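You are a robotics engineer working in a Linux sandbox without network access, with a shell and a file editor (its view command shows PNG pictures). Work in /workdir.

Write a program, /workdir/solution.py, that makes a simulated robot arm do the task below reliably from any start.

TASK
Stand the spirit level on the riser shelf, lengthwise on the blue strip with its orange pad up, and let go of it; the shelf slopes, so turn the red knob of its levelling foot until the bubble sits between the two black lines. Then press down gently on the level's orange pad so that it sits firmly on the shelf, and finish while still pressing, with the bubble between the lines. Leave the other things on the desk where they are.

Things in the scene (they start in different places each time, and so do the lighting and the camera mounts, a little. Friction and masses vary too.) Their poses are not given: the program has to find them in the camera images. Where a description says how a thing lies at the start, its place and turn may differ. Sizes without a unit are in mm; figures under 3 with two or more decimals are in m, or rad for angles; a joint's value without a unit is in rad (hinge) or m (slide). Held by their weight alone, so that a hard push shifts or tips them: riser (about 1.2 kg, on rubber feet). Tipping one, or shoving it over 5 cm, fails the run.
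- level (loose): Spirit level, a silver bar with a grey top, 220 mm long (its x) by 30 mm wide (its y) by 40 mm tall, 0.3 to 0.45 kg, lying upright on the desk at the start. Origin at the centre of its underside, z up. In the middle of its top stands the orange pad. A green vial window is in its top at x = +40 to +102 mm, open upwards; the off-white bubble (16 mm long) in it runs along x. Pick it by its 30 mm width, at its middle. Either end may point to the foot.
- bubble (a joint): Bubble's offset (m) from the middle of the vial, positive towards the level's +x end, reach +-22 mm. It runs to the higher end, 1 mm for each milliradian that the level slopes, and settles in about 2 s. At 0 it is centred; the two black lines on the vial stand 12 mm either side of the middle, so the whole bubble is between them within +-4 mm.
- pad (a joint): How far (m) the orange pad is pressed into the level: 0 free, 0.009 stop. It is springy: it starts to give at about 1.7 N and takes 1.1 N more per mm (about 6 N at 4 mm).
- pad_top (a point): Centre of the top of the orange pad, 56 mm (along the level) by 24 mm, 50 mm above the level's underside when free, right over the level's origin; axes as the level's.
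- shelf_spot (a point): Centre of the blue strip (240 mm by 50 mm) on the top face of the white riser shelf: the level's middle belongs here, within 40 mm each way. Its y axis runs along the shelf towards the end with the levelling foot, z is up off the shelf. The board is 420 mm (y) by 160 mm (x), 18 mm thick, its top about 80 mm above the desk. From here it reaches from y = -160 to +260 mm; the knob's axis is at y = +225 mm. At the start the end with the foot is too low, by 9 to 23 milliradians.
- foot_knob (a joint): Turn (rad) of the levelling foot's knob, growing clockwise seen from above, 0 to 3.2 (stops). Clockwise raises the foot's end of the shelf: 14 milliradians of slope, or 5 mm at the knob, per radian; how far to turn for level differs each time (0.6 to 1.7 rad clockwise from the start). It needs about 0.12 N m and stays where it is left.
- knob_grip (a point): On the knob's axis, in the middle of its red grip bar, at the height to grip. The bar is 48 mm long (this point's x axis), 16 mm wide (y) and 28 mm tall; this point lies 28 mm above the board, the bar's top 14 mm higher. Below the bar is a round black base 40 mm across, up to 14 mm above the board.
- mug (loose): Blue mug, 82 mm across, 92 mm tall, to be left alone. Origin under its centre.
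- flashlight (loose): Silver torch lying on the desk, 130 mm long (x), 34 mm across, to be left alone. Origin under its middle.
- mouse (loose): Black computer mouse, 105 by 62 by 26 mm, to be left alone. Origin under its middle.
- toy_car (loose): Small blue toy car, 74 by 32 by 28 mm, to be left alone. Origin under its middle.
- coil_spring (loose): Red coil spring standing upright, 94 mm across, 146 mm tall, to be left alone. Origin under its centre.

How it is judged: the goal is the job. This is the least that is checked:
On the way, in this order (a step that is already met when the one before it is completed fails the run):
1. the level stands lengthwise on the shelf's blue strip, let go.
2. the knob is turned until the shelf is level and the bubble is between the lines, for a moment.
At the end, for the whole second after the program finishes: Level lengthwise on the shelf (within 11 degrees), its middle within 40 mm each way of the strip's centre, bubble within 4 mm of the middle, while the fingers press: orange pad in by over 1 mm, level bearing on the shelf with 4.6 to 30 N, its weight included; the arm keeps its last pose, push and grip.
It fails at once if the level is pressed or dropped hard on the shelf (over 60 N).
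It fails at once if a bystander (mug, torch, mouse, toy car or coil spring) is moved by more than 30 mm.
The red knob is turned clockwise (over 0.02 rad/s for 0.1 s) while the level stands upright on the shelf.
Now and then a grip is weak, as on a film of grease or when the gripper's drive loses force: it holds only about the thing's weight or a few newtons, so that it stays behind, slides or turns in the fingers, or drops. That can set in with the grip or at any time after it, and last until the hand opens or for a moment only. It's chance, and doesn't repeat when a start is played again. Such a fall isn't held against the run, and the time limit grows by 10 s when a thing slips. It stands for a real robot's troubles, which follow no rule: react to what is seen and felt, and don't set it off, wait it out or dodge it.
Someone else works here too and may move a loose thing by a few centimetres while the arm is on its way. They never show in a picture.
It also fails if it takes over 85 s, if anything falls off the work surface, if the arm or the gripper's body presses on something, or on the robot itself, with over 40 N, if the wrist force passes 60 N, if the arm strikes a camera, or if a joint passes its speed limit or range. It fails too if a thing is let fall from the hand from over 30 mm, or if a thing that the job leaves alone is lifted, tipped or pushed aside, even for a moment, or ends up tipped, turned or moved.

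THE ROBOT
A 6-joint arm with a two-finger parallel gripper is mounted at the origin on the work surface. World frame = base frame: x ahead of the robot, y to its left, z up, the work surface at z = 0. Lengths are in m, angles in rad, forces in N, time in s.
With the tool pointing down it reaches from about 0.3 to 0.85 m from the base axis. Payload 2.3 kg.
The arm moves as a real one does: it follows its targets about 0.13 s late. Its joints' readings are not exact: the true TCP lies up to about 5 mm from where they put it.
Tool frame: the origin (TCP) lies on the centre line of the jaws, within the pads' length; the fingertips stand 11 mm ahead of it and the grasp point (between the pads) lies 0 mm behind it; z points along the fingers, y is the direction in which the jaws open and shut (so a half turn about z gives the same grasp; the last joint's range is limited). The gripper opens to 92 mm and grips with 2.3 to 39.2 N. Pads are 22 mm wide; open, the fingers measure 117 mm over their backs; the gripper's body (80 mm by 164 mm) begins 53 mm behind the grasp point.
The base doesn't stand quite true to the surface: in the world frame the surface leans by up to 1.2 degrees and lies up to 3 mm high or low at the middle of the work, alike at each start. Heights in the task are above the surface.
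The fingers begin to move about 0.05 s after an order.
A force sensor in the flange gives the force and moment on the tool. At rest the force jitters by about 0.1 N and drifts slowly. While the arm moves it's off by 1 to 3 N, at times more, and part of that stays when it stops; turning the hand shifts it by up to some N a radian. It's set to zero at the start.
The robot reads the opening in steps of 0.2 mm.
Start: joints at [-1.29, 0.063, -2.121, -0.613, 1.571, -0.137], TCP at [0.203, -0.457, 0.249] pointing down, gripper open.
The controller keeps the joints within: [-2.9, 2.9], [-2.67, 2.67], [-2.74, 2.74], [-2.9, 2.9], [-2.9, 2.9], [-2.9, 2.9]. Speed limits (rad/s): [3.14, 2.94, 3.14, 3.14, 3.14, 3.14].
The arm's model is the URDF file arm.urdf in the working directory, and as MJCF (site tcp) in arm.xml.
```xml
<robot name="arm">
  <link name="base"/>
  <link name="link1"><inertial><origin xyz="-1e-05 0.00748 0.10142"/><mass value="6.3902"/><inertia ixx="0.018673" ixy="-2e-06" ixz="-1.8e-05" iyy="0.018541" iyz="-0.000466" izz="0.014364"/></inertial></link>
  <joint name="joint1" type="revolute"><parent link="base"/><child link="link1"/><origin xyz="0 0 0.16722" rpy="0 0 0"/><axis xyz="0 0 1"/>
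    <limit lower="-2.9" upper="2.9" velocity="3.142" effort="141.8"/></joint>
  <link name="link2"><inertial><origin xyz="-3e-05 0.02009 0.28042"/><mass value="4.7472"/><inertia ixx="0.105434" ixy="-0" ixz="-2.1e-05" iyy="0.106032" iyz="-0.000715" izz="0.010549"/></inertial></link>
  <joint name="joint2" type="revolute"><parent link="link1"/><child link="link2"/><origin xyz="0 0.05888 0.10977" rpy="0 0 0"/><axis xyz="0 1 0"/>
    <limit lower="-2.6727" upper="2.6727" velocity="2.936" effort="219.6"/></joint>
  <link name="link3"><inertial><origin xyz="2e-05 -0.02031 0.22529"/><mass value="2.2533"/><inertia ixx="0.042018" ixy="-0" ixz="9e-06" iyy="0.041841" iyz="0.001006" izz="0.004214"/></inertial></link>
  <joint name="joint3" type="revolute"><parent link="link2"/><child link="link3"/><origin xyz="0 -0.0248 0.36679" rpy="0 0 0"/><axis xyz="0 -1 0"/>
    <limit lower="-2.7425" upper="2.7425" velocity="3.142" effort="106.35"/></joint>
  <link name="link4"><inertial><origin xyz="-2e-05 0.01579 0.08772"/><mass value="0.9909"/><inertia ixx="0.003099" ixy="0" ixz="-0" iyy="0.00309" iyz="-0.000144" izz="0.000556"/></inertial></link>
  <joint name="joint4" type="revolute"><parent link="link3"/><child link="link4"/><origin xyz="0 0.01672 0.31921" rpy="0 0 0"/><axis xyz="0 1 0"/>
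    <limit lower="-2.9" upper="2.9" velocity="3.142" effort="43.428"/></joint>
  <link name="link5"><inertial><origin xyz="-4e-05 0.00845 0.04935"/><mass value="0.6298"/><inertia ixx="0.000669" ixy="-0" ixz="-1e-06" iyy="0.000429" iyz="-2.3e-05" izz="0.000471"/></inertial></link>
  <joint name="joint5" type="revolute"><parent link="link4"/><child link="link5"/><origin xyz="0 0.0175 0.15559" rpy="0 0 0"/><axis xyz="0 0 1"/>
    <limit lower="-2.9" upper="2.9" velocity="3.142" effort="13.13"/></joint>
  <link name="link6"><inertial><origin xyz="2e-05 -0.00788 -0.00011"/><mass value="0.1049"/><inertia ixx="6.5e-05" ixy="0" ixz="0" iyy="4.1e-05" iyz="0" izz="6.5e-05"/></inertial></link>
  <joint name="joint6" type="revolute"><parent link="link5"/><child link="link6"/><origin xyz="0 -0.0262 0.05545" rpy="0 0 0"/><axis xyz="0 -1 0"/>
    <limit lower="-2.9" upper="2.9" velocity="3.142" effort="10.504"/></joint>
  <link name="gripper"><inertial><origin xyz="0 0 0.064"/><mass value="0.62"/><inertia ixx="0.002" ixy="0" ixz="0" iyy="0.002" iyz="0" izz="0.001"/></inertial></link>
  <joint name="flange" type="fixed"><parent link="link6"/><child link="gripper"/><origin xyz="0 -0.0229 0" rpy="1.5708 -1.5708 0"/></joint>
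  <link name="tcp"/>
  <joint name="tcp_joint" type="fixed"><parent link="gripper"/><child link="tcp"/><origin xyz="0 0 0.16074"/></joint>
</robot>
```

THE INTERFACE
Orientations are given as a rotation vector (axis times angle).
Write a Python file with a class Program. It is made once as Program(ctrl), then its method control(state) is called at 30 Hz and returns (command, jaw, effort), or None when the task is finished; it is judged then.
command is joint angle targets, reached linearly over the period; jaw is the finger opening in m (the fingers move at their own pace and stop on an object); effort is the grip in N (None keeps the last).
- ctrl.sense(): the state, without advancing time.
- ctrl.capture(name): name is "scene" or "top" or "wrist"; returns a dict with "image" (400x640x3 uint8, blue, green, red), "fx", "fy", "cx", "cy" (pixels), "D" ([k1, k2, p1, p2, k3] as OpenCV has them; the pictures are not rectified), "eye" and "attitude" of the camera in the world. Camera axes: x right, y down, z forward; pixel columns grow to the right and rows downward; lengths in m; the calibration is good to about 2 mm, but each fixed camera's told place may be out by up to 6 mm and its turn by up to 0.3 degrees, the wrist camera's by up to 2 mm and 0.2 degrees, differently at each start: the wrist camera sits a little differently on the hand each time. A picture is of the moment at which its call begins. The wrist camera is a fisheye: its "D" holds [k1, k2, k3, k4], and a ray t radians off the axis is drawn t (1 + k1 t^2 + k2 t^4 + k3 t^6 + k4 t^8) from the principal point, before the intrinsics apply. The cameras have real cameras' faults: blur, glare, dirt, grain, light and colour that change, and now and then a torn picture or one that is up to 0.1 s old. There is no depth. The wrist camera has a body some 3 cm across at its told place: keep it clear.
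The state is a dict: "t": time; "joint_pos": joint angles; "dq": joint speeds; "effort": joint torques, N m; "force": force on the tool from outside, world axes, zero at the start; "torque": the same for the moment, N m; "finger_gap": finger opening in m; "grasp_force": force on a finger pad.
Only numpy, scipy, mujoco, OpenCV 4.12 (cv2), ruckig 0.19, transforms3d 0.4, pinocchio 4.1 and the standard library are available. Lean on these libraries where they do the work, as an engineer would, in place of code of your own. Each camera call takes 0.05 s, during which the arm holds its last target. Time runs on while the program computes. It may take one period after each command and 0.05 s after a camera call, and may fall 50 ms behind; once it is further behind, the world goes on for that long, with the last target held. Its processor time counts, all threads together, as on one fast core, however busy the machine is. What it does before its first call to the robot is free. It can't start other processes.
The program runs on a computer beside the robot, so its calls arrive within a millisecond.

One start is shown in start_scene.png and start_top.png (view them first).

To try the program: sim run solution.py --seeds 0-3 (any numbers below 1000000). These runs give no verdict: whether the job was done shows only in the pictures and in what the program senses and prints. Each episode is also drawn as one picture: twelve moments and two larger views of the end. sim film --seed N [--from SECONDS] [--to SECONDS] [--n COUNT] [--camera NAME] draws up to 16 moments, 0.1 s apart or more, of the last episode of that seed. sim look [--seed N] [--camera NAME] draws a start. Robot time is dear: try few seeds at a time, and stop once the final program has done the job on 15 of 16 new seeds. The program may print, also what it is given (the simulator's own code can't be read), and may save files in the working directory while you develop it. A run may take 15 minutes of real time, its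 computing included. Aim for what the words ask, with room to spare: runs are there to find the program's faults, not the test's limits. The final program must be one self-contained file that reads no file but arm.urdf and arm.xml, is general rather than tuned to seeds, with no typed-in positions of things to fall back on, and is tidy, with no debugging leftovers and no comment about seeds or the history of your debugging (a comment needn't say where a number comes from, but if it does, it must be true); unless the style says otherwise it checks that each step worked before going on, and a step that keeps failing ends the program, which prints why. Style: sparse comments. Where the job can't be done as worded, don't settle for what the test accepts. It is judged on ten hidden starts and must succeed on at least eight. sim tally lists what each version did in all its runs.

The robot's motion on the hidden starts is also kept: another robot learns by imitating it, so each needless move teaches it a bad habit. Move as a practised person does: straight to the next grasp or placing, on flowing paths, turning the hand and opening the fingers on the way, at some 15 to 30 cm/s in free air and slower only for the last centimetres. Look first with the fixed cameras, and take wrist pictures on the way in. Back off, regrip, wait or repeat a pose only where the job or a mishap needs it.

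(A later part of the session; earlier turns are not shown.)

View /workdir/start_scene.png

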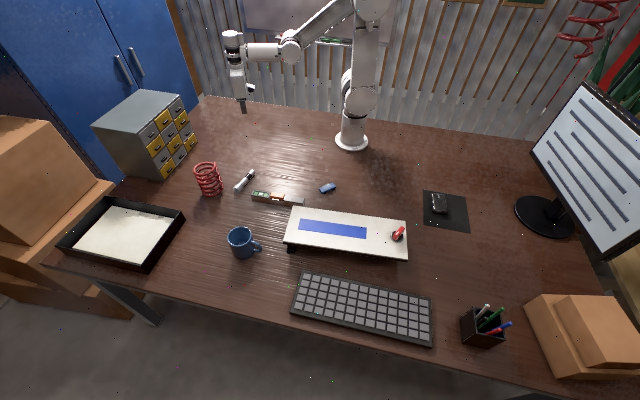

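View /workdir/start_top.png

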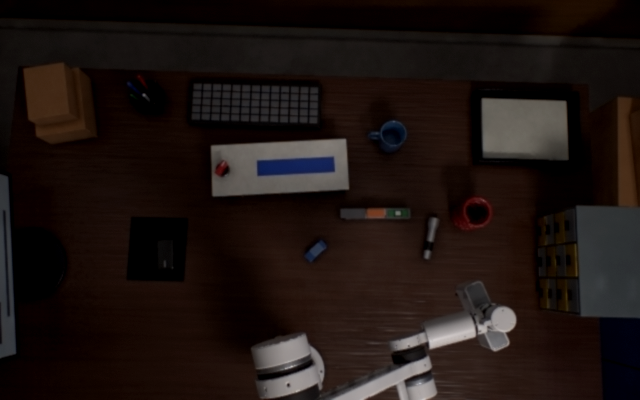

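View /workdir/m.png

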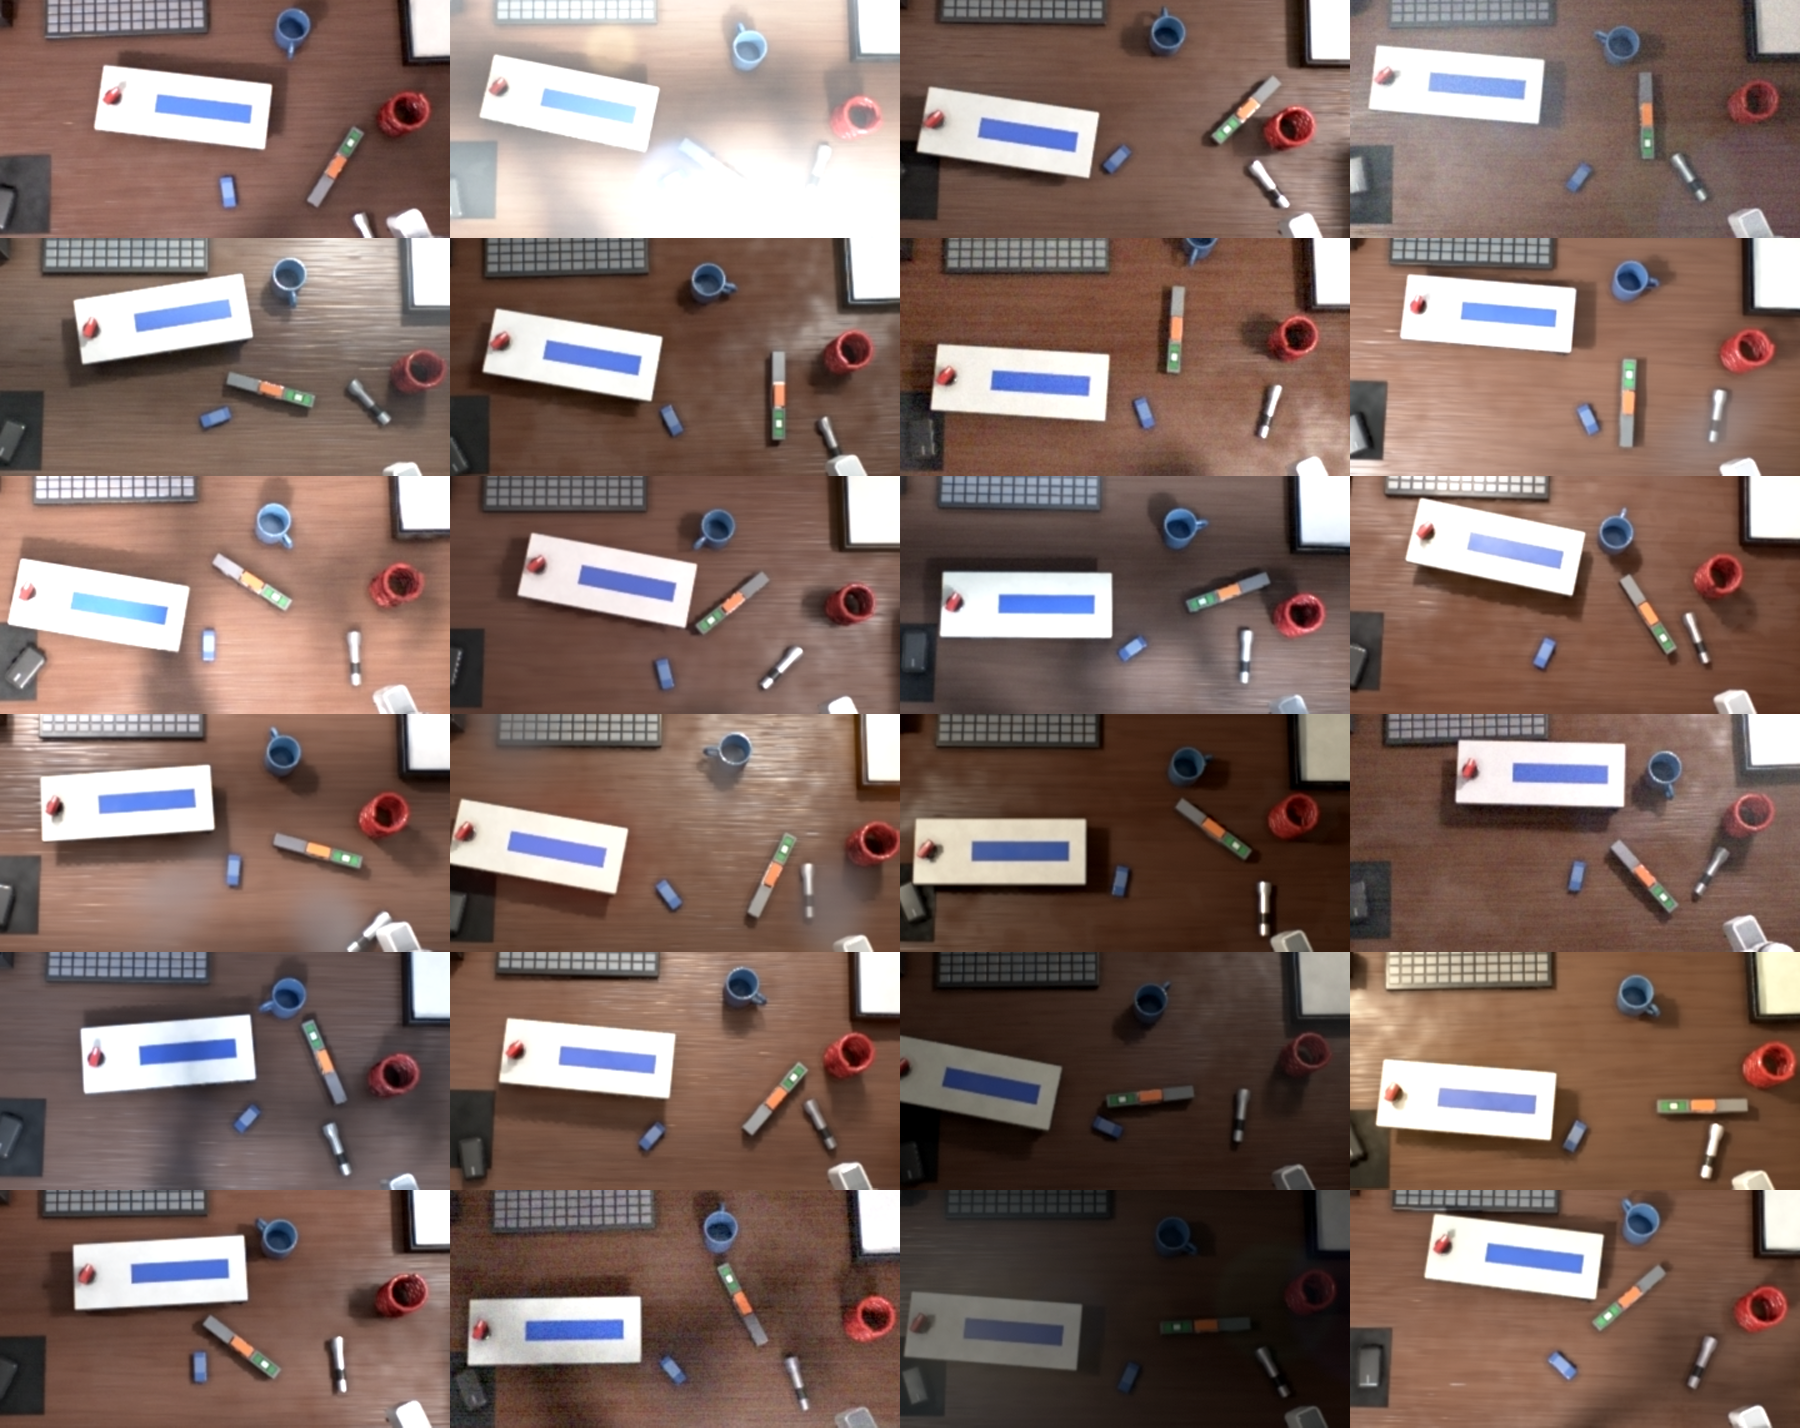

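```bash
cd /workdir; cat > probe2.py <<'E'
import pickle,time,numpy as np,mujoco,cv2
from scipy.spatial.transform import Rotation as R
def ortho(c,z,x0,x1,y0,y1,res):
    X,Y=np.meshgrid(np.arange(x0,x1,res),np.arange(y0,y1,res),indexing='ij')
    Q=(np.stack([X,Y,X*0+z],-1)-c['eye'])@R.from_rotvec(c['attitude']).as_matrix()
    return cv2.remap(c['image'],(Q[...,0]/Q[...,2]*c['fx']+c['cx']).astype('f'),(Q[...,1]/Q[...,2]*c['fy']+c['cy']).astype('f'),cv2.INTER_LINEAR).astype('f'),X,Y
class Program:
    def __init__(s,c):
        s.c=c;s.m=mujoco.MjModel.from_xml_path('arm.xml');s.d=mujoco.MjData(s.m);s.g=s.run();s.pics=[];s.log=[];s.jaw=.09
    def fk(s,q):
        s.d.qpos[:]=q;mujoco.mj_kinematics(s.m,s.d);mujoco.mj_comPos(s.m,s.d);return s.d.site_xpos[0].copy(),s.d.site_xmat[0].reshape(3,3).copy()
    def ik(s,p):
        Rt=R.from_euler('ZX',[p[3],np.pi]).as_matrix();q=s.q.copy();J=np.zeros((6,6))
        for _ in range(4):
            x,M=s.fk(q);mujoco.mj_jacSite(s.m,s.d,J[:3],J[3:],0)
            q+=np.linalg.solve(J,np.r_[p[:3]-x,R.from_matrix(Rt@M.T).as_rotvec()])
        s.q=q;s.p=p.copy()
    def go(s,p,T=None):
        p=np.array(p);a=s.p.copy();T=T or max(.5,np.linalg.norm((p-a)[:3])/.2,abs(p[3]-a[3])/1.)
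        for u in np.linspace(0,1,int(T*30)+1)[1:]:
            s.ik(a+(p-a)*u**3*(10-15*u+6*u*u));yield
    def wait(s,T):
        for _ in range(int(T*30)):yield
    def pic(s,tag,names=('wrist',)):
        for n in names:s.pics.append((tag,n,s.c.sense(),s.c.capture(n)))
    def touch(s,x,y,z0):
        yield from s.go([x,y,z0,s.p[3]]);yield from s.wait(.3);f0=s.st['force'][2]
        while s.st['force'][2]-f0<4:
            s.ik(s.p-[0,0,.008/30,0]);yield
        print('touch',s.fk(s.st['joint_pos'])[0],s.p,s.st['force'],f0)
        yield from s.wait(.4)
        print('  then',s.fk(s.st['joint_pos'])[0],s.p,s.st['force'])
        yield from s.go(s.p+[0,0,.02,0])
    def run(s):
        s.q=s.st['joint_pos'].copy();x,M=s.fk(s.q);s.p=np.r_[x,np.arctan2(M[1,0],M[0,0])]
        s.pic('start',('top','scene','wrist'));c=s.pics[0][3]
        o,X,Y=ortho(c,.045,.28,.7,-.45,0,.002);b,g,r=cv2.split(cv2.blur(o,(9,9)))
        def am(f): i=np.argmax(f);return np.array([X.flat[i],Y.flat[i]])
        G=am(g-np.maximum(r,b));ring=abs(np.hypot(X-G[0],Y-G[1])-.071)<.015;O=am((r-b)*ring)
        psi=np.arctan2(*(G-O)[::-1]);psi=psi if psi<2 else psi-2*np.pi
        o,X,Y=ortho(c,.08,.35,.8,-.25,.45,.002);b,g,r=cv2.split(cv2.blur(o,(21,101)));S=am(b-r)
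        b,g,r=cv2.split(cv2.blur(o,(9,9)));K=am((r-g)*(Y>S[1]+.15))
        print(O,psi,S,K)
        yield from s.go([*O,.2,psi]);yield from s.wait(.3);s.pic('l200')
        for z in(.13,.08):
            yield from s.go([*O,z,psi]);yield from s.wait(.3);s.pic(f'l{z}')
        yield from s.go([*O,.08,psi+(1.3 if psi<0 else -1.3)]);yield from s.wait(.3);s.pic('lside')
        yield from s.go([*O,.2,psi])
        yield from s.go([*S,.2,1.57]);yield from s.wait(.3);s.pic('s',('top','scene','wrist'))
        yield from s.go([*K,.2,0]);yield from s.wait(.3);s.pic('k200')
        yield from s.go([*K,.15,0]);yield from s.wait(.3);s.pic('k150')
        s.jaw=0
        yield from s.go([.33,.2,.18,0])
        yield from s.touch(.33,.2,.03)
        yield from s.go([.3,-.25,.1,0])
        yield from s.touch(.3,-.25,.03)
        yield from s.go([.33,.2,.18,0])
        yield from s.go([.62,.42,.2,0])
        yield from s.touch(.62,.42,.03)
    def control(s,st):
        s.st=st
        try: next(s.g)
        except StopIteration:
            pickle.dump((s.pics,s.log),open(f'd/q_{time.time():.2f}.pkl','wb'));return None
        s.log.append((st,s.q.copy(),s.p.copy()))
        return s.q,s.jaw,20
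E
time sim run probe2.py --seeds 2-3; ls d pics
```

```text
seed 2: stopped at 30.33 s: the arm or the gripper's body pressed on something with over 40 N (gripper body/arm wrist3 on foot_knob_c1) (30.33 s)
  peaks (forces smoothed over 0.04 s; joint_speed as a share of its limit): {'wrist_N': 39.65, 'joint_speed': 0.74}; upsets: ['level was moved 19 mm at 1.6 s']
  printed:
    [ 0.468 -0.256] 0.20401797959254858 [0.58  0.152] [0.628 0.37 ]
    touch [0.33004083 0.19999104 0.01058681] [0.33       0.2        0.00946667 0.        ] [-8.22801507 -2.62601116 13.37803792] 0.25966641001343493
      then [0.33008069 0.20000116 0.01053878] [0.33       0.2        0.00946667 0.        ] [-16.32361443  -5.8296269   26.90427795]
    touch [ 0.3000318  -0.2500541   0.00656638] [ 0.3        -0.25        0.00546667  0.        ] [-4.13312798  5.52955948 11.8814641 ] -0.6900250394409316
      then [ 0.30005742 -0.25008774  0.00647852] [ 0.3        -0.25        0.00546667  0.        ] [-11.12531607  12.87671089  26.68547484]
seed 3: ran (34.57 s)
  peaks (forces smoothed over 0.04 s; joint_speed as a share of its limit): {'wrist_N': 32.67, 'joint_speed': 0.79}; upsets: ['level was moved 25 mm at 1.3 s']
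  printed:
    [ 0.414 -0.234] 1.1705556697609225 [0.474 0.036] [0.478 0.356]
    touch [0.33003069 0.20000192 0.01058438] [0.33       0.2        0.00946667 0.        ] [-9.61552051 -3.99827654 12.8250635 ] -0.7586338346932984
      then [0.33007651 0.20003228 0.01054837] [0.33       0.2        0.00946667 0.        ] [-18.49202695  -7.19439019  26.53351226]
    touch [ 0.30003886 -0.25004521  0.00655749] [ 0.3        -0.25        0.00546667  0.        ] [-5.87593869  4.84151986 10.79844674] -0.4714183886261765
      then [ 0.30007166 -0.25008385  0.00648054] [ 0.3        -0.25        0.00546667  0.        ] [-12.63343531  12.28384026  25.77281182]
    touch [0.61992244 0.42014828 0.01177783] [0.62   0.42   0.0108 0.    ] [-4.81937601 -2.42876368  4.28421425] -0.28720545883616766
      then [0.6202463  0.42031283 0.0117831 ] [0.62   0.42   0.0108 0.    ] [-9.31458651 -4.85702247  8.46243161]
seed 2 drawn, picture: /workdir/pics/film_8_2.png
seed 3 drawn, picture: /workdir/pics/film_8_3.png
2 run
d:
p_1799222501.35.pkl
p_1799222501.82.pkl
p_1799222501.85.pkl
p_1799222503.86.pkl
p_1799222507.30.pkl
p_1799222508.45.pkl
q_1799222782.49.pkl

pics:
film_8_2.png
film_8_3.png
look_1.png
look_10.png
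look_11.png
look_12.png
look_13.png
look_14.png
look_15.png
look_16.png
look_17.png
look_18.png
look_19.png
look_2.png
look_20.png
look_21.png
look_22.png
look_23.png
look_24.png
look_25.png
look_26.png
look_27.png
look_28.png
look_29.png
look_3.png
look_30.png
look_31.png
look_4.png
look_5.png
look_6.png
look_7.png
look_8.png
look_9.png

real	0m48.342s
user	0m0.041s
sys	0m0.012s
```

```bash
cd /workdir; cat > t1.py <<'E'
import pickle,glob,cv2,numpy as np
pics,log=pickle.load(open(glob.glob('d/q_*')[0],'rb'))
w=[p for p in pics if p[1]=='wrist'][1:]
print([p[0] for p in w])
im=[cv2.resize(p[3]['image'][20:320,150:500],None,fx=2,fy=2,interpolation=cv2.INTER_CUBIC) for p in w]
im+= [im[0]*0]*2
cv2.imwrite('m.png',np.vstack([np.hstack(im[i:i+3]) for i in (0,3,6)]))
E
python t1.py
```

View /workdir/m.png

View /workdir/pics/film_8_3.png

```text
['l200', 'l0.13', 'l0.08', 'lside', 's', 'k200', 'k150']
```

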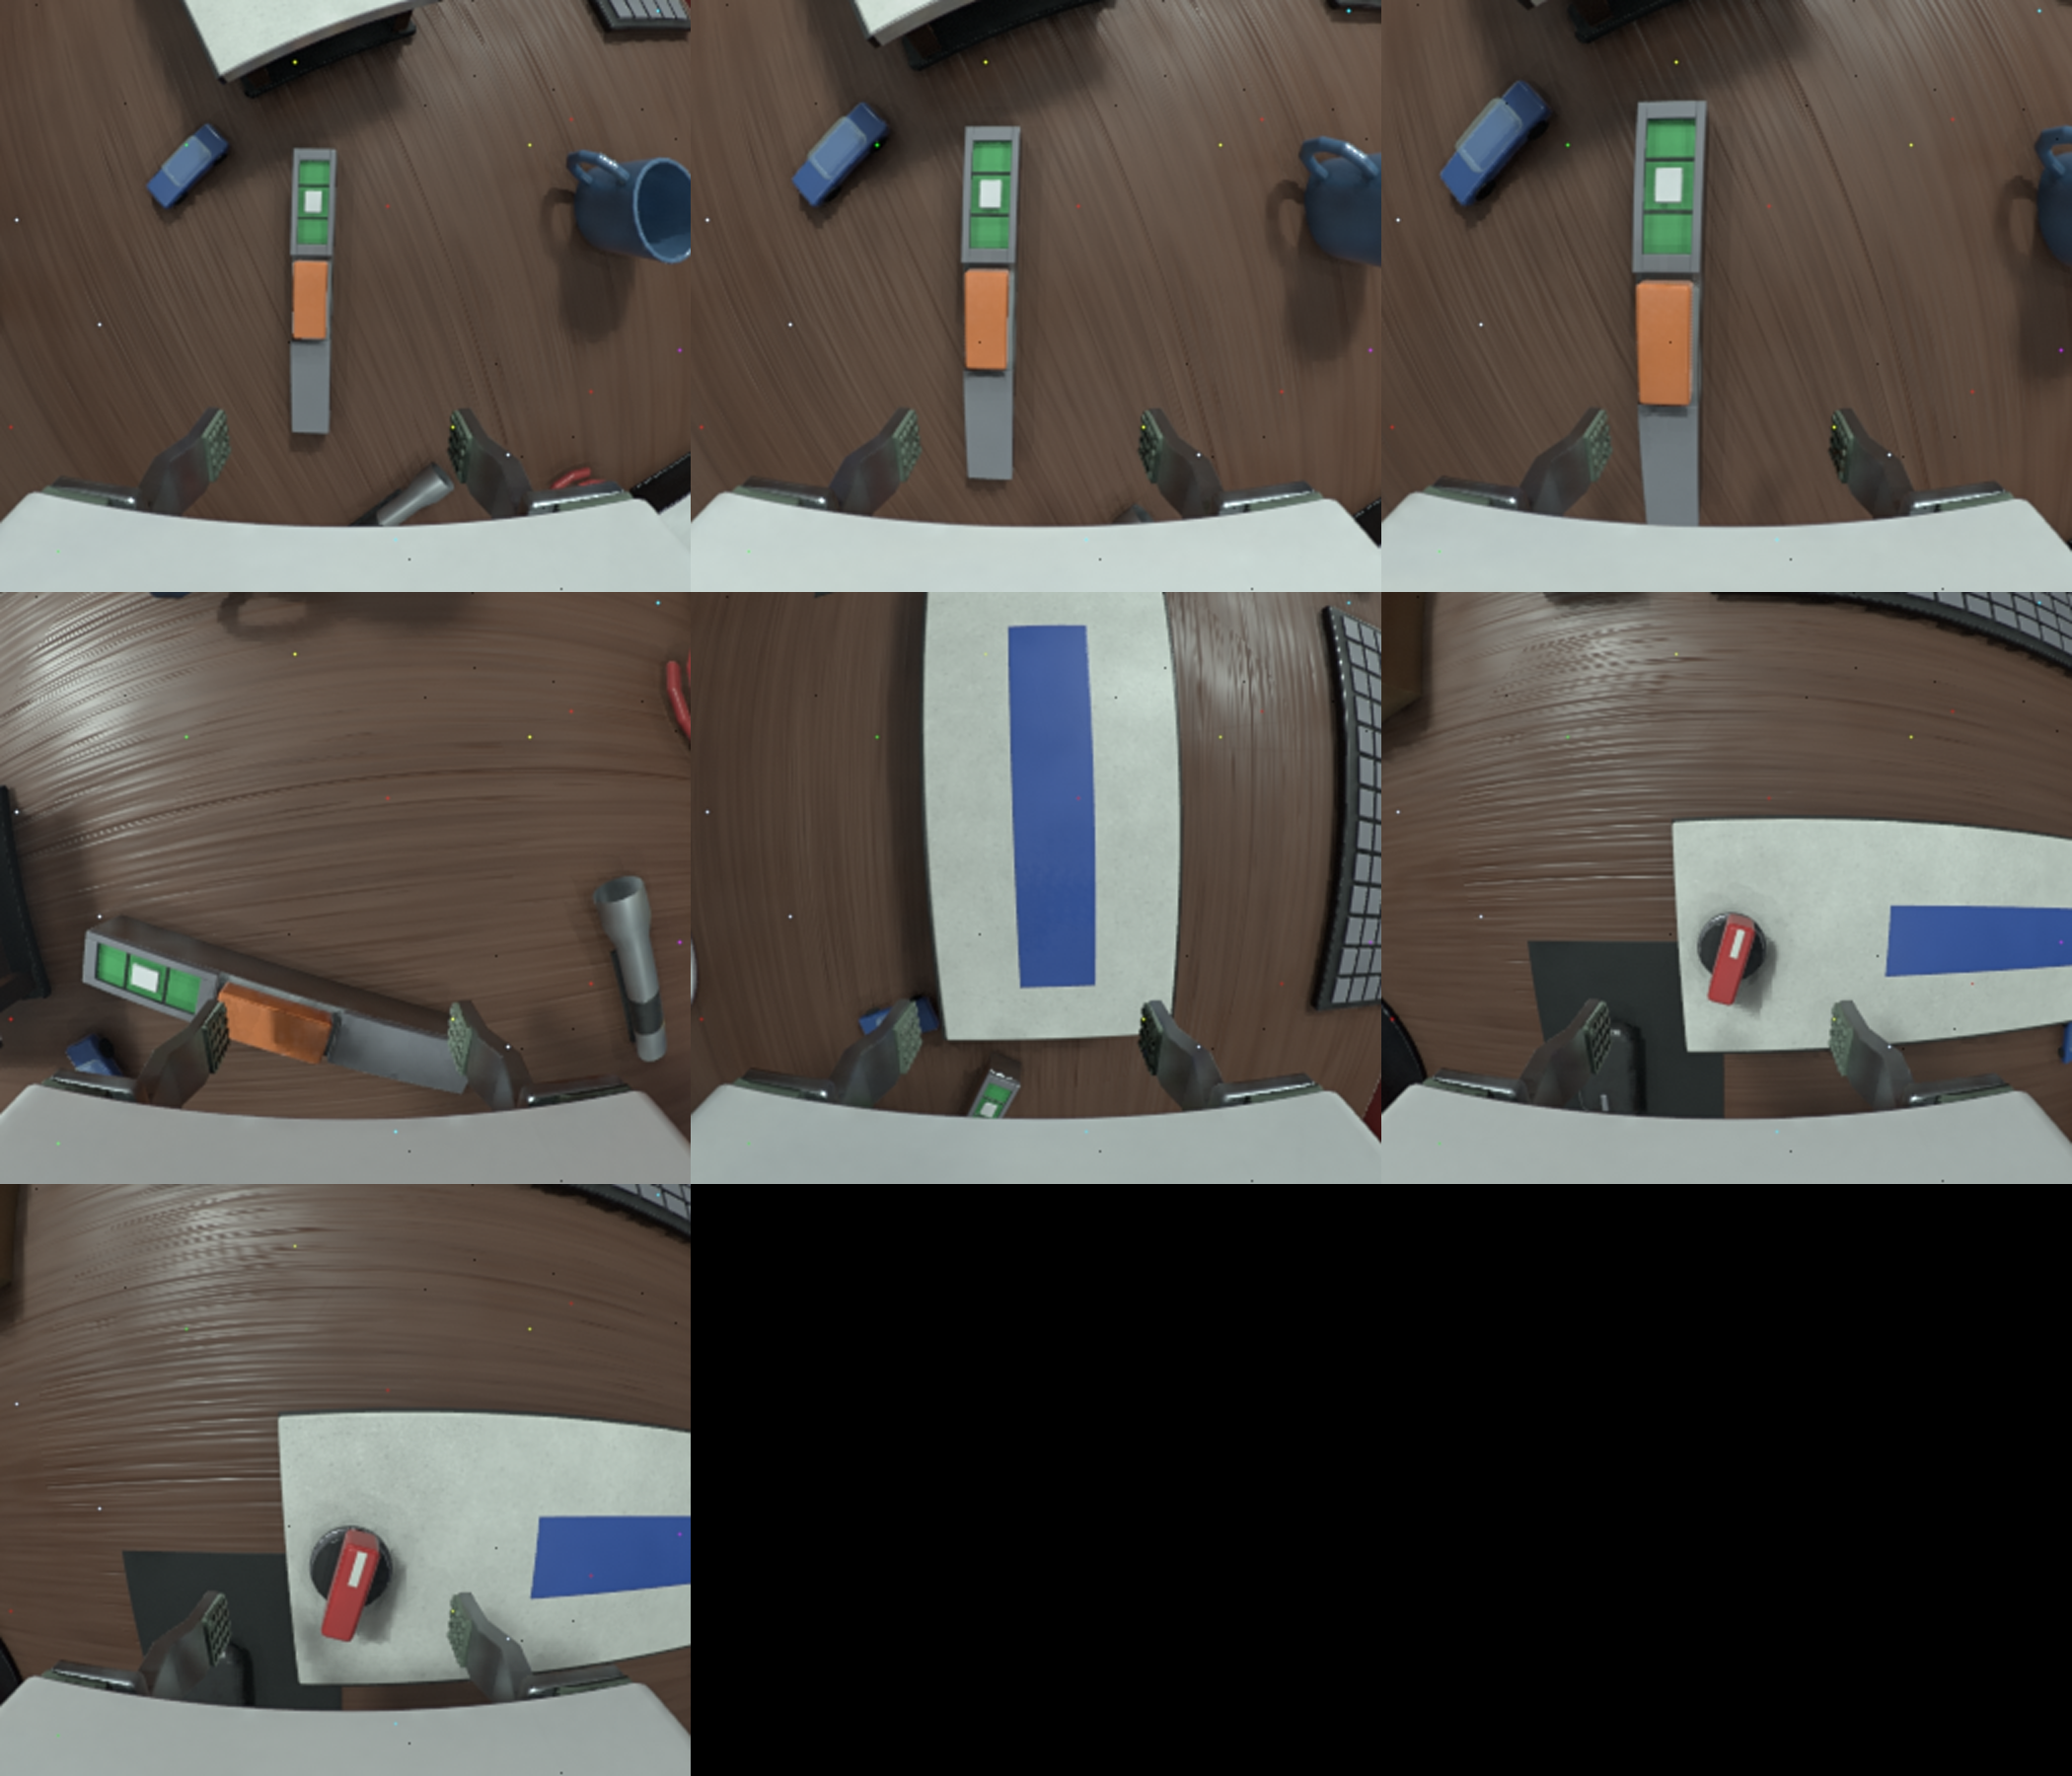

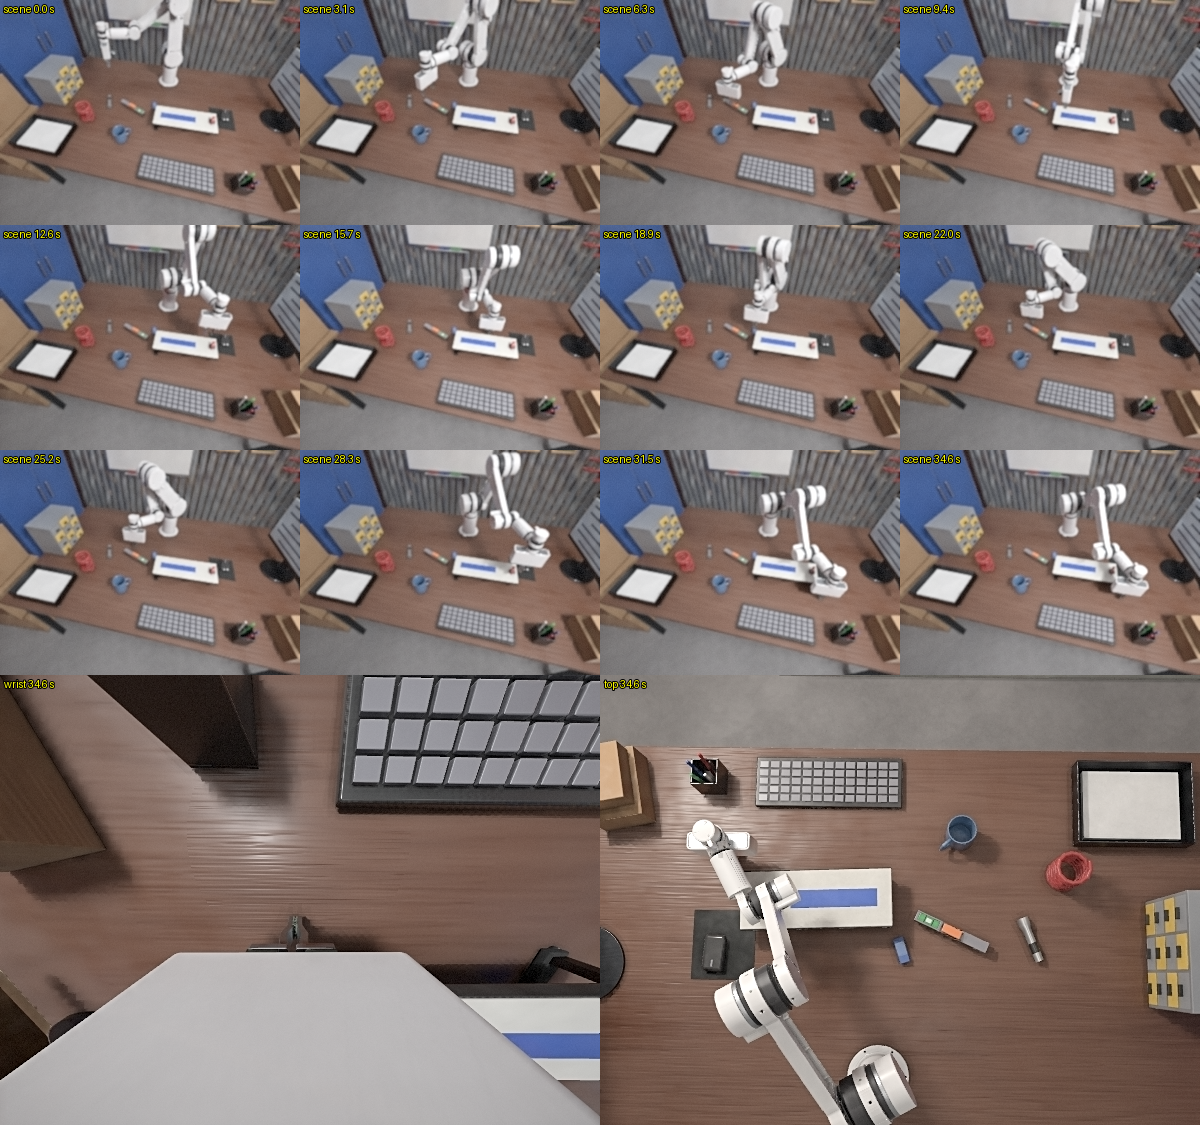

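```bash
cd /workdir; cat > t2.py <<'E'
import pickle,glob,cv2,numpy as np
from scipy.spatial.transform import Rotation as R
np.set_printoptions(precision=4,suppress=True,linewidth=150)
pics,log=pickle.load(open(glob.glob('d/q_*')[0],'rb'))
w=[p[3] for p in pics if p[1]=='wrist'][1:]
A=np.array([[.33,.2,1],[.3,-.25,1],[.62,.42,1]]);pl=np.linalg.solve(A,[.0002,-.0039,.0011]);print(pl)
def patch(c,x,y,psi,z,u,v):
    U,V=np.meshgrid(u,v);P=np.stack([x+U*np.cos(psi)-V*np.sin(psi),y+U*np.sin(psi)+V*np.cos(psi),U*0+z],-1)
    P[...,2]+=P[...,0]*pl[0]+P[...,1]*pl[1]+pl[2]
    Q=(P-c['eye'])@R.from_rotvec(c['attitude']).as_matrix()
    K=np.array([[c['fx'],0,c['cx']],[0,c['fy'],c['cy']],[0,0,1]])
    p=cv2.fisheye.projectPoints(Q.reshape(1,-1,3),np.zeros(3),np.zeros(3),K,c['D'])[0].reshape(*U.shape,2).astype('f')
    return cv2.remap(c['image'],p,None,cv2.INTER_CUBIC)
u=np.arange(-.14,.14,.0002);v=np.arange(.05,-.02,-.0002)
im=np.vstack([patch(c,.414,-.234,1.14,.04,u,v) for c in w[:4]])
for k in range(0,1400,50): im[:6,k]=255
cv2.imwrite('m.png',im)
# servo response
t=np.array([l[0]['t'] for l in log]);q=np.array([l[0]['joint_pos'] for l in log]);qc=np.array([l[1] for l in log]);F=np.array([l[0]['force'] for l in log])
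for i in range(0,330,6):print(round(t[i],2),log[i][2],(qc[i]-q[i]),F[i],log[i][0]['torque'])
g=np.array([l[0]['finger_gap'] for l in log]);i=np.argmax(g<.085);print(g[i-3:i+40])
E
python t2.py
```

View /workdir/m.png

```text
[-0.004   0.0094 -0.0004]
0.0 [ 0.2028 -0.4565  0.2489 -1.1529] [ 0.     -0.0003 -0.0016 -0.003  -0.     -0.    ] [0. 0. 0.] [-0.0077  0.0012  0.0059]
0.35 [ 0.2047 -0.4545  0.2485 -1.1323] [ 0.0048 -0.0018 -0.0044 -0.0032 -0.     -0.0142] [ 0.1276 -0.2366 -0.0673] [-0.0073  0.0043 -0.0044]
0.55 [ 0.2132 -0.4455  0.2465 -1.0382] [ 0.0189 -0.007  -0.014  -0.0071 -0.     -0.0571] [ 0.1346 -0.6941  0.024 ] [-0.0163  0.0167 -0.0125]
0.75 [ 0.2307 -0.4271  0.2424 -0.8462] [ 0.0375 -0.0117 -0.0251 -0.0134 -0.     -0.1132] [-0.5976 -0.2693 -0.7937] [-0.0001  0.0272  0.0007]
0.95 [ 0.2565 -0.3999  0.2365 -0.5614] [ 0.0576 -0.0117 -0.0311 -0.0193 -0.     -0.1642] [-0.535  -0.1917 -0.9134] [-0.0069  0.0144 -0.0101]
1.15 [ 0.2884 -0.3663  0.2291 -0.2107] [ 0.074  -0.005  -0.0288 -0.0237  0.     -0.1979] [-1.5586 -0.4063 -1.052 ] [-0.0166  0.0228 -0.0031]
1.35 [ 0.3227 -0.3302  0.2211  0.1661] [ 0.0822  0.0067 -0.0194 -0.0257  0.     -0.2087] [-1.7567 -1.2573  0.5323] [-0.0017  0.0282 -0.0139]
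1.55 [ 0.3552 -0.2959  0.2136  0.5241] [ 0.0792  0.0192 -0.0072 -0.0243 -0.     -0.1962] [-1.5066 -1.6724 -0.9826] [0.01   0.0314 0.0105]
1.75 [ 0.3823 -0.2674  0.2073  0.8222] [ 0.0653  0.0234  0.0024 -0.0196  0.     -0.1628] [-1.3483 -1.3854  0.348 ] [0.0193 0.0221 0.0033]
1.95 [ 0.4013 -0.2474  0.2029  1.0307] [ 0.0445  0.0201  0.0088 -0.0131 -0.     -0.114 ] [-1.3806 -2.8657 -0.7133] [0.0105 0.018  0.0064]
2.15 [ 0.4113 -0.2369  0.2006  1.1403] [ 0.0223  0.0119  0.0072 -0.0066 -0.0001 -0.0601] [-2.4898 -1.308  -0.0335] [0.0179 0.022  0.004 ]
2.35 [ 0.414  -0.2341  0.2     1.17  ] [ 0.0054  0.0041  0.0038 -0.002  -0.0001 -0.0167] [-1.9911 -0.7993 -0.9237] [0.013  0.0356 0.0048]
2.55 [ 0.414  -0.234   0.2     1.1706] [ 0.0006  0.001   0.0009 -0.0002 -0.     -0.0013] [-2.1652 -1.6616 -0.9831] [-0.0043  0.0228  0.0033]
2.75 [ 0.414  -0.234   0.1998  1.1706] [ 0.0006  0.0011  0.0001 -0.0008  0.     -0.    ] [-2.6    -1.4138 -1.3199] [0.0115 0.0367 0.0108]
3.0 [ 0.414  -0.234   0.1694  1.1706] [ 0.0001  0.0775 -0.0383 -0.1063 -0.      0.    ] [-2.4315 -1.4801 -0.348 ] [0.006  0.0355 0.0124]
3.2 [ 0.414  -0.234   0.1313  1.1706] [-0.0001  0.0911 -0.0283 -0.1088  0.     -0.    ] [-1.5965 -1.3294 -0.2508] [0.0068 0.0149 0.0053]
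3.4 [ 0.414  -0.234   0.13    1.1706] [-0.0001 -0.0043 -0.0011 -0.011  -0.      0.    ] [-2.4826 -1.5172 -1.8913] [ 0.0111  0.0395 -0.0052]
3.6 [ 0.414  -0.234   0.1299  1.1706] [-0.0001  0.0044 -0.0011 -0.0008 -0.      0.    ] [-2.4433 -0.7603 -0.8745] [-0.0026  0.0349 -0.0007]
3.85 [ 0.414  -0.234   0.1081  1.1706] [-0.0001  0.0724 -0.0136 -0.0763  0.      0.    ] [-2.9673 -1.0086 -0.4767] [0.0004 0.0447 0.0168]
4.05 [ 0.414  -0.234   0.081   1.1706] [-0.0001  0.0753 -0.0073 -0.0749 -0.      0.    ] [-2.5054 -1.6296  0.0426] [0.0027 0.0354 0.0205]
4.25 [ 0.414  -0.234   0.08    1.1706] [-0.0001 -0.0024 -0.0004 -0.0075  0.      0.    ] [-2.0986 -1.0019 -1.1404] [0.008  0.0324 0.0044]
4.45 [ 0.414  -0.234   0.08    1.1703] [-0.0001  0.0041 -0.0004 -0.0001 -0.      0.0002] [-2.7434 -1.2855 -0.1378] [-0.0035  0.0362  0.0215]
4.7 [ 0.414  -0.234   0.08    1.1142] [-0.0001  0.0026 -0.0004  0.      0.      0.0494] [-2.5616 -0.8445 -0.2126] [0.0035 0.047  0.0113]
4.9 [ 0.414  -0.234   0.08    0.8977] [-0.0001  0.0009 -0.0004 -0.     -0.      0.1698] [-2.6302 -0.6666 -1.2882] [0.0062 0.0273 0.0038]
5.1 [ 0.414  -0.234   0.08    0.5518] [-0.0001  0.0009 -0.0004 -0.      0.      0.2655] [-1.8954 -1.7397 -0.7815] [0.0097 0.022  0.005 ]
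5.3 [ 0.414  -0.234   0.08    0.1946] [-0.0001  0.0009 -0.0004  0.     -0.      0.2717] [-1.2508 -0.5147 -1.0429] [ 0.0175  0.0196 -0.0072]
5.5 [ 0.414  -0.234   0.08   -0.0489] [-0.0001  0.0009 -0.0004 -0.     -0.      0.184 ] [-1.5704 -0.6374 -1.5316] [0.0077 0.0255 0.0021]
5.7 [ 0.414  -0.234   0.08   -0.1278] [-0.0001  0.0009 -0.0004  0.     -0.      0.0604] [-1.1414  0.494  -0.1467] [ 0.0115  0.0052 -0.0001]
5.9 [ 0.414  -0.234   0.08   -0.1294] [-0.0001  0.0009 -0.0004 -0.      0.      0.0053] [-1.2326  0.001  -1.0829] [ 0.0113  0.0221 -0.0136]
6.1 [ 0.414  -0.234   0.08   -0.1292] [-0.0001  0.0002  0.      0.0001 -0.      0.0001] [-0.9335  0.2366 -0.9725] [ 0.0262  0.0122 -0.0037]
6.35 [ 0.414  -0.234   0.0852 -0.0731] [-0.0001 -0.0191  0.001   0.0204  0.     -0.0494] [-1.0724  0.8013 -1.1918] [ 0.0165  0.0117 -0.016 ]
6.55 [ 0.414  -0.234   0.1052  0.1434] [-0.0001 -0.0638  0.0079  0.066  -0.     -0.1698] [-1.7837  0.1187 -1.6299] [ 0.0164  0.0158 -0.0096]
6.75 [ 0.414  -0.234   0.1371  0.4893] [-0.0001 -0.0906  0.0201  0.1045 -0.     -0.2656] [-0.2337  0.6191 -0.8139] [ 0.0115  0.016  -0.0058]
6.95 [ 0.414  -0.234   0.1701  0.8465] [-0.0002 -0.0802  0.0293  0.1073 -0.     -0.2718] [-1.8503 -0.2539 -1.8461] [-0.002   0.0343  0.0002]
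7.15 [ 0.414  -0.234   0.1926  1.09  ] [-0.0002 -0.0456  0.0245  0.0722 -0.     -0.1841] [-0.5599 -0.4405 -2.2594] [0.0056 0.0414 0.0012]
7.35 [ 0.414  -0.234   0.1999  1.1689] [-0.0001 -0.0113  0.0093  0.0244 -0.     -0.0605] [-2.1529 -1.1592 -1.0199] [-0.003   0.0339  0.0167]
7.55 [ 0.4145 -0.2318  0.2     1.1737] [ 0.0042 -0.0016  0.0005  0.0029 -0.     -0.0043] [-1.6093 -1.4723 -1.7952] [-0.0065  0.0334  0.011 ]
7.75 [ 0.4198 -0.2078  0.2     1.2094] [ 0.0417 -0.0157 -0.0172 -0.0017  0.      0.0108] [-2.3886 -1.7872 -1.2089] [-0.0519  0.0473  0.014 ]
7.95 [ 0.432  -0.1528  0.2     1.2907] [ 0.093  -0.0205 -0.0225 -0.0049  0.      0.0277] [-2.3713 -1.741  -0.1508] [-0.0459  0.0437  0.0025]
8.15 [ 0.4481 -0.0805  0.2     1.3976] [ 0.1253 -0.0037 -0.0044 -0.0028 -0.      0.0419] [-1.6851 -1.8552 -0.4891] [-0.0233  0.0383  0.0102]
8.35 [ 0.4628 -0.0143  0.2     1.4955] [ 0.1127  0.0189  0.0211 -0.0001 -0.      0.0392] [-1.0994 -1.4677 -0.2883] [0.02   0.0299 0.0093]
8.55 [0.4717 0.0258 0.2    1.5549] [ 0.0634  0.0201  0.0233  0.0033 -0.      0.0224] [-1.3258 -1.4059 -1.059 ] [0.0332 0.026  0.0218]
8.75 [0.474  0.036  0.2    1.5699] [ 0.0129  0.0059  0.0079  0.0014 -0.0001  0.0058] [-2.3064 -0.7559 -1.1886] [0.0384 0.0263 0.0157]
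8.95 [0.474 0.036 0.2   1.57 ] [ 0.001   0.0011  0.0015  0.0003 -0.      0.0005] [-2.1303 -1.7322 -0.8563] [-0.0197  0.037   0.0108]
9.3 [0.474  0.0362 0.2    1.5689] [ 0.0014  0.0004  0.0003  0.     -0.      0.0016] [-2.3575 -1.5094 -0.7037] [-0.0077  0.0394  0.0195]
9.5 [0.4741 0.0474 0.2    1.5143] [ 0.0213  0.0026  0.0031  0.0005 -0.      0.0661] [-1.5488 -2.7609  0.1207] [-0.0349  0.0243  0.0141]
9.7 [0.4746 0.0847 0.2    1.331 ] [0.0645 0.012  0.0142 0.0023 0.     0.2053] [-2.1717 -3.0034 -0.2874] [-0.0519  0.0333  0.0144]
9.9 [0.4754 0.1469 0.2    1.0258] [0.1013 0.0314 0.0385 0.0072 0.     0.3335] [-2.1474 -2.6786 -0.1448] [-0.0415  0.0425  0.0127]
10.1 [0.4763 0.2209 0.2    0.6629] [0.1101 0.0521 0.0682 0.0161 0.     0.3863] [-1.2537 -0.6924 -0.8966] [-0.0077  0.0253 -0.0017]
10.3 [0.4772 0.2888 0.2    0.3295] [ 0.0896  0.0577  0.0818  0.0238 -0.      0.3441] [-2.9997 -1.642   0.0755] [ 0.0177  0.0433 -0.007 ]
10.5 [0.4777 0.3354 0.2    0.1013] [ 0.0541  0.0423  0.0646  0.0219 -0.      0.2291] [-2.9349 -0.2809  0.331 ] [ 0.0346  0.0187 -0.0096]
10.7 [0.478  0.3544 0.2    0.008 ] [0.0193 0.0159 0.0266 0.0103 0.     0.0927] [-0.9321 -0.3321 -1.1092] [ 0.0315  0.0171 -0.0191]
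10.9 [0.478 0.356 0.2   0.   ] [ 0.0009 -0.0001  0.0017  0.0013 -0.      0.0114] [-1.5184 -0.4058 -0.6957] [ 0.0224  0.0228 -0.002 ]
11.1 [0.478 0.356 0.2   0.   ] [ 0.0001 -0.0005  0.0007  0.0001 -0.0001  0.0006] [-1.0863 -0.4944 -0.7585] [ 0.0077  0.0232 -0.0129]
11.35 [0.478  0.356  0.1895 0.    ] [ 0.0001  0.0197 -0.0114 -0.0319  0.     -0.    ] [-1.4731 -0.3771 -1.1313] [-0.0028  0.0243 -0.0149]
[0.09   0.0894 0.0872 0.0838 0.08   0.0758 0.0716 0.0673 0.0629 0.0585 0.0543 0.0498 0.0454 0.0412 0.0368 0.0324 0.0279 0.0237 0.0193 0.0149 0.0105
 0.0062 0.003  0.0016 0.0008 0.0004 0.0004 0.0004 0.0004 0.0004 0.0004 0.0004 0.0004 0.0004 0.0004 0.0004 0.0004 0.0004 0.0004 0.0004 0.0004 0.0004
 0.0004]
```

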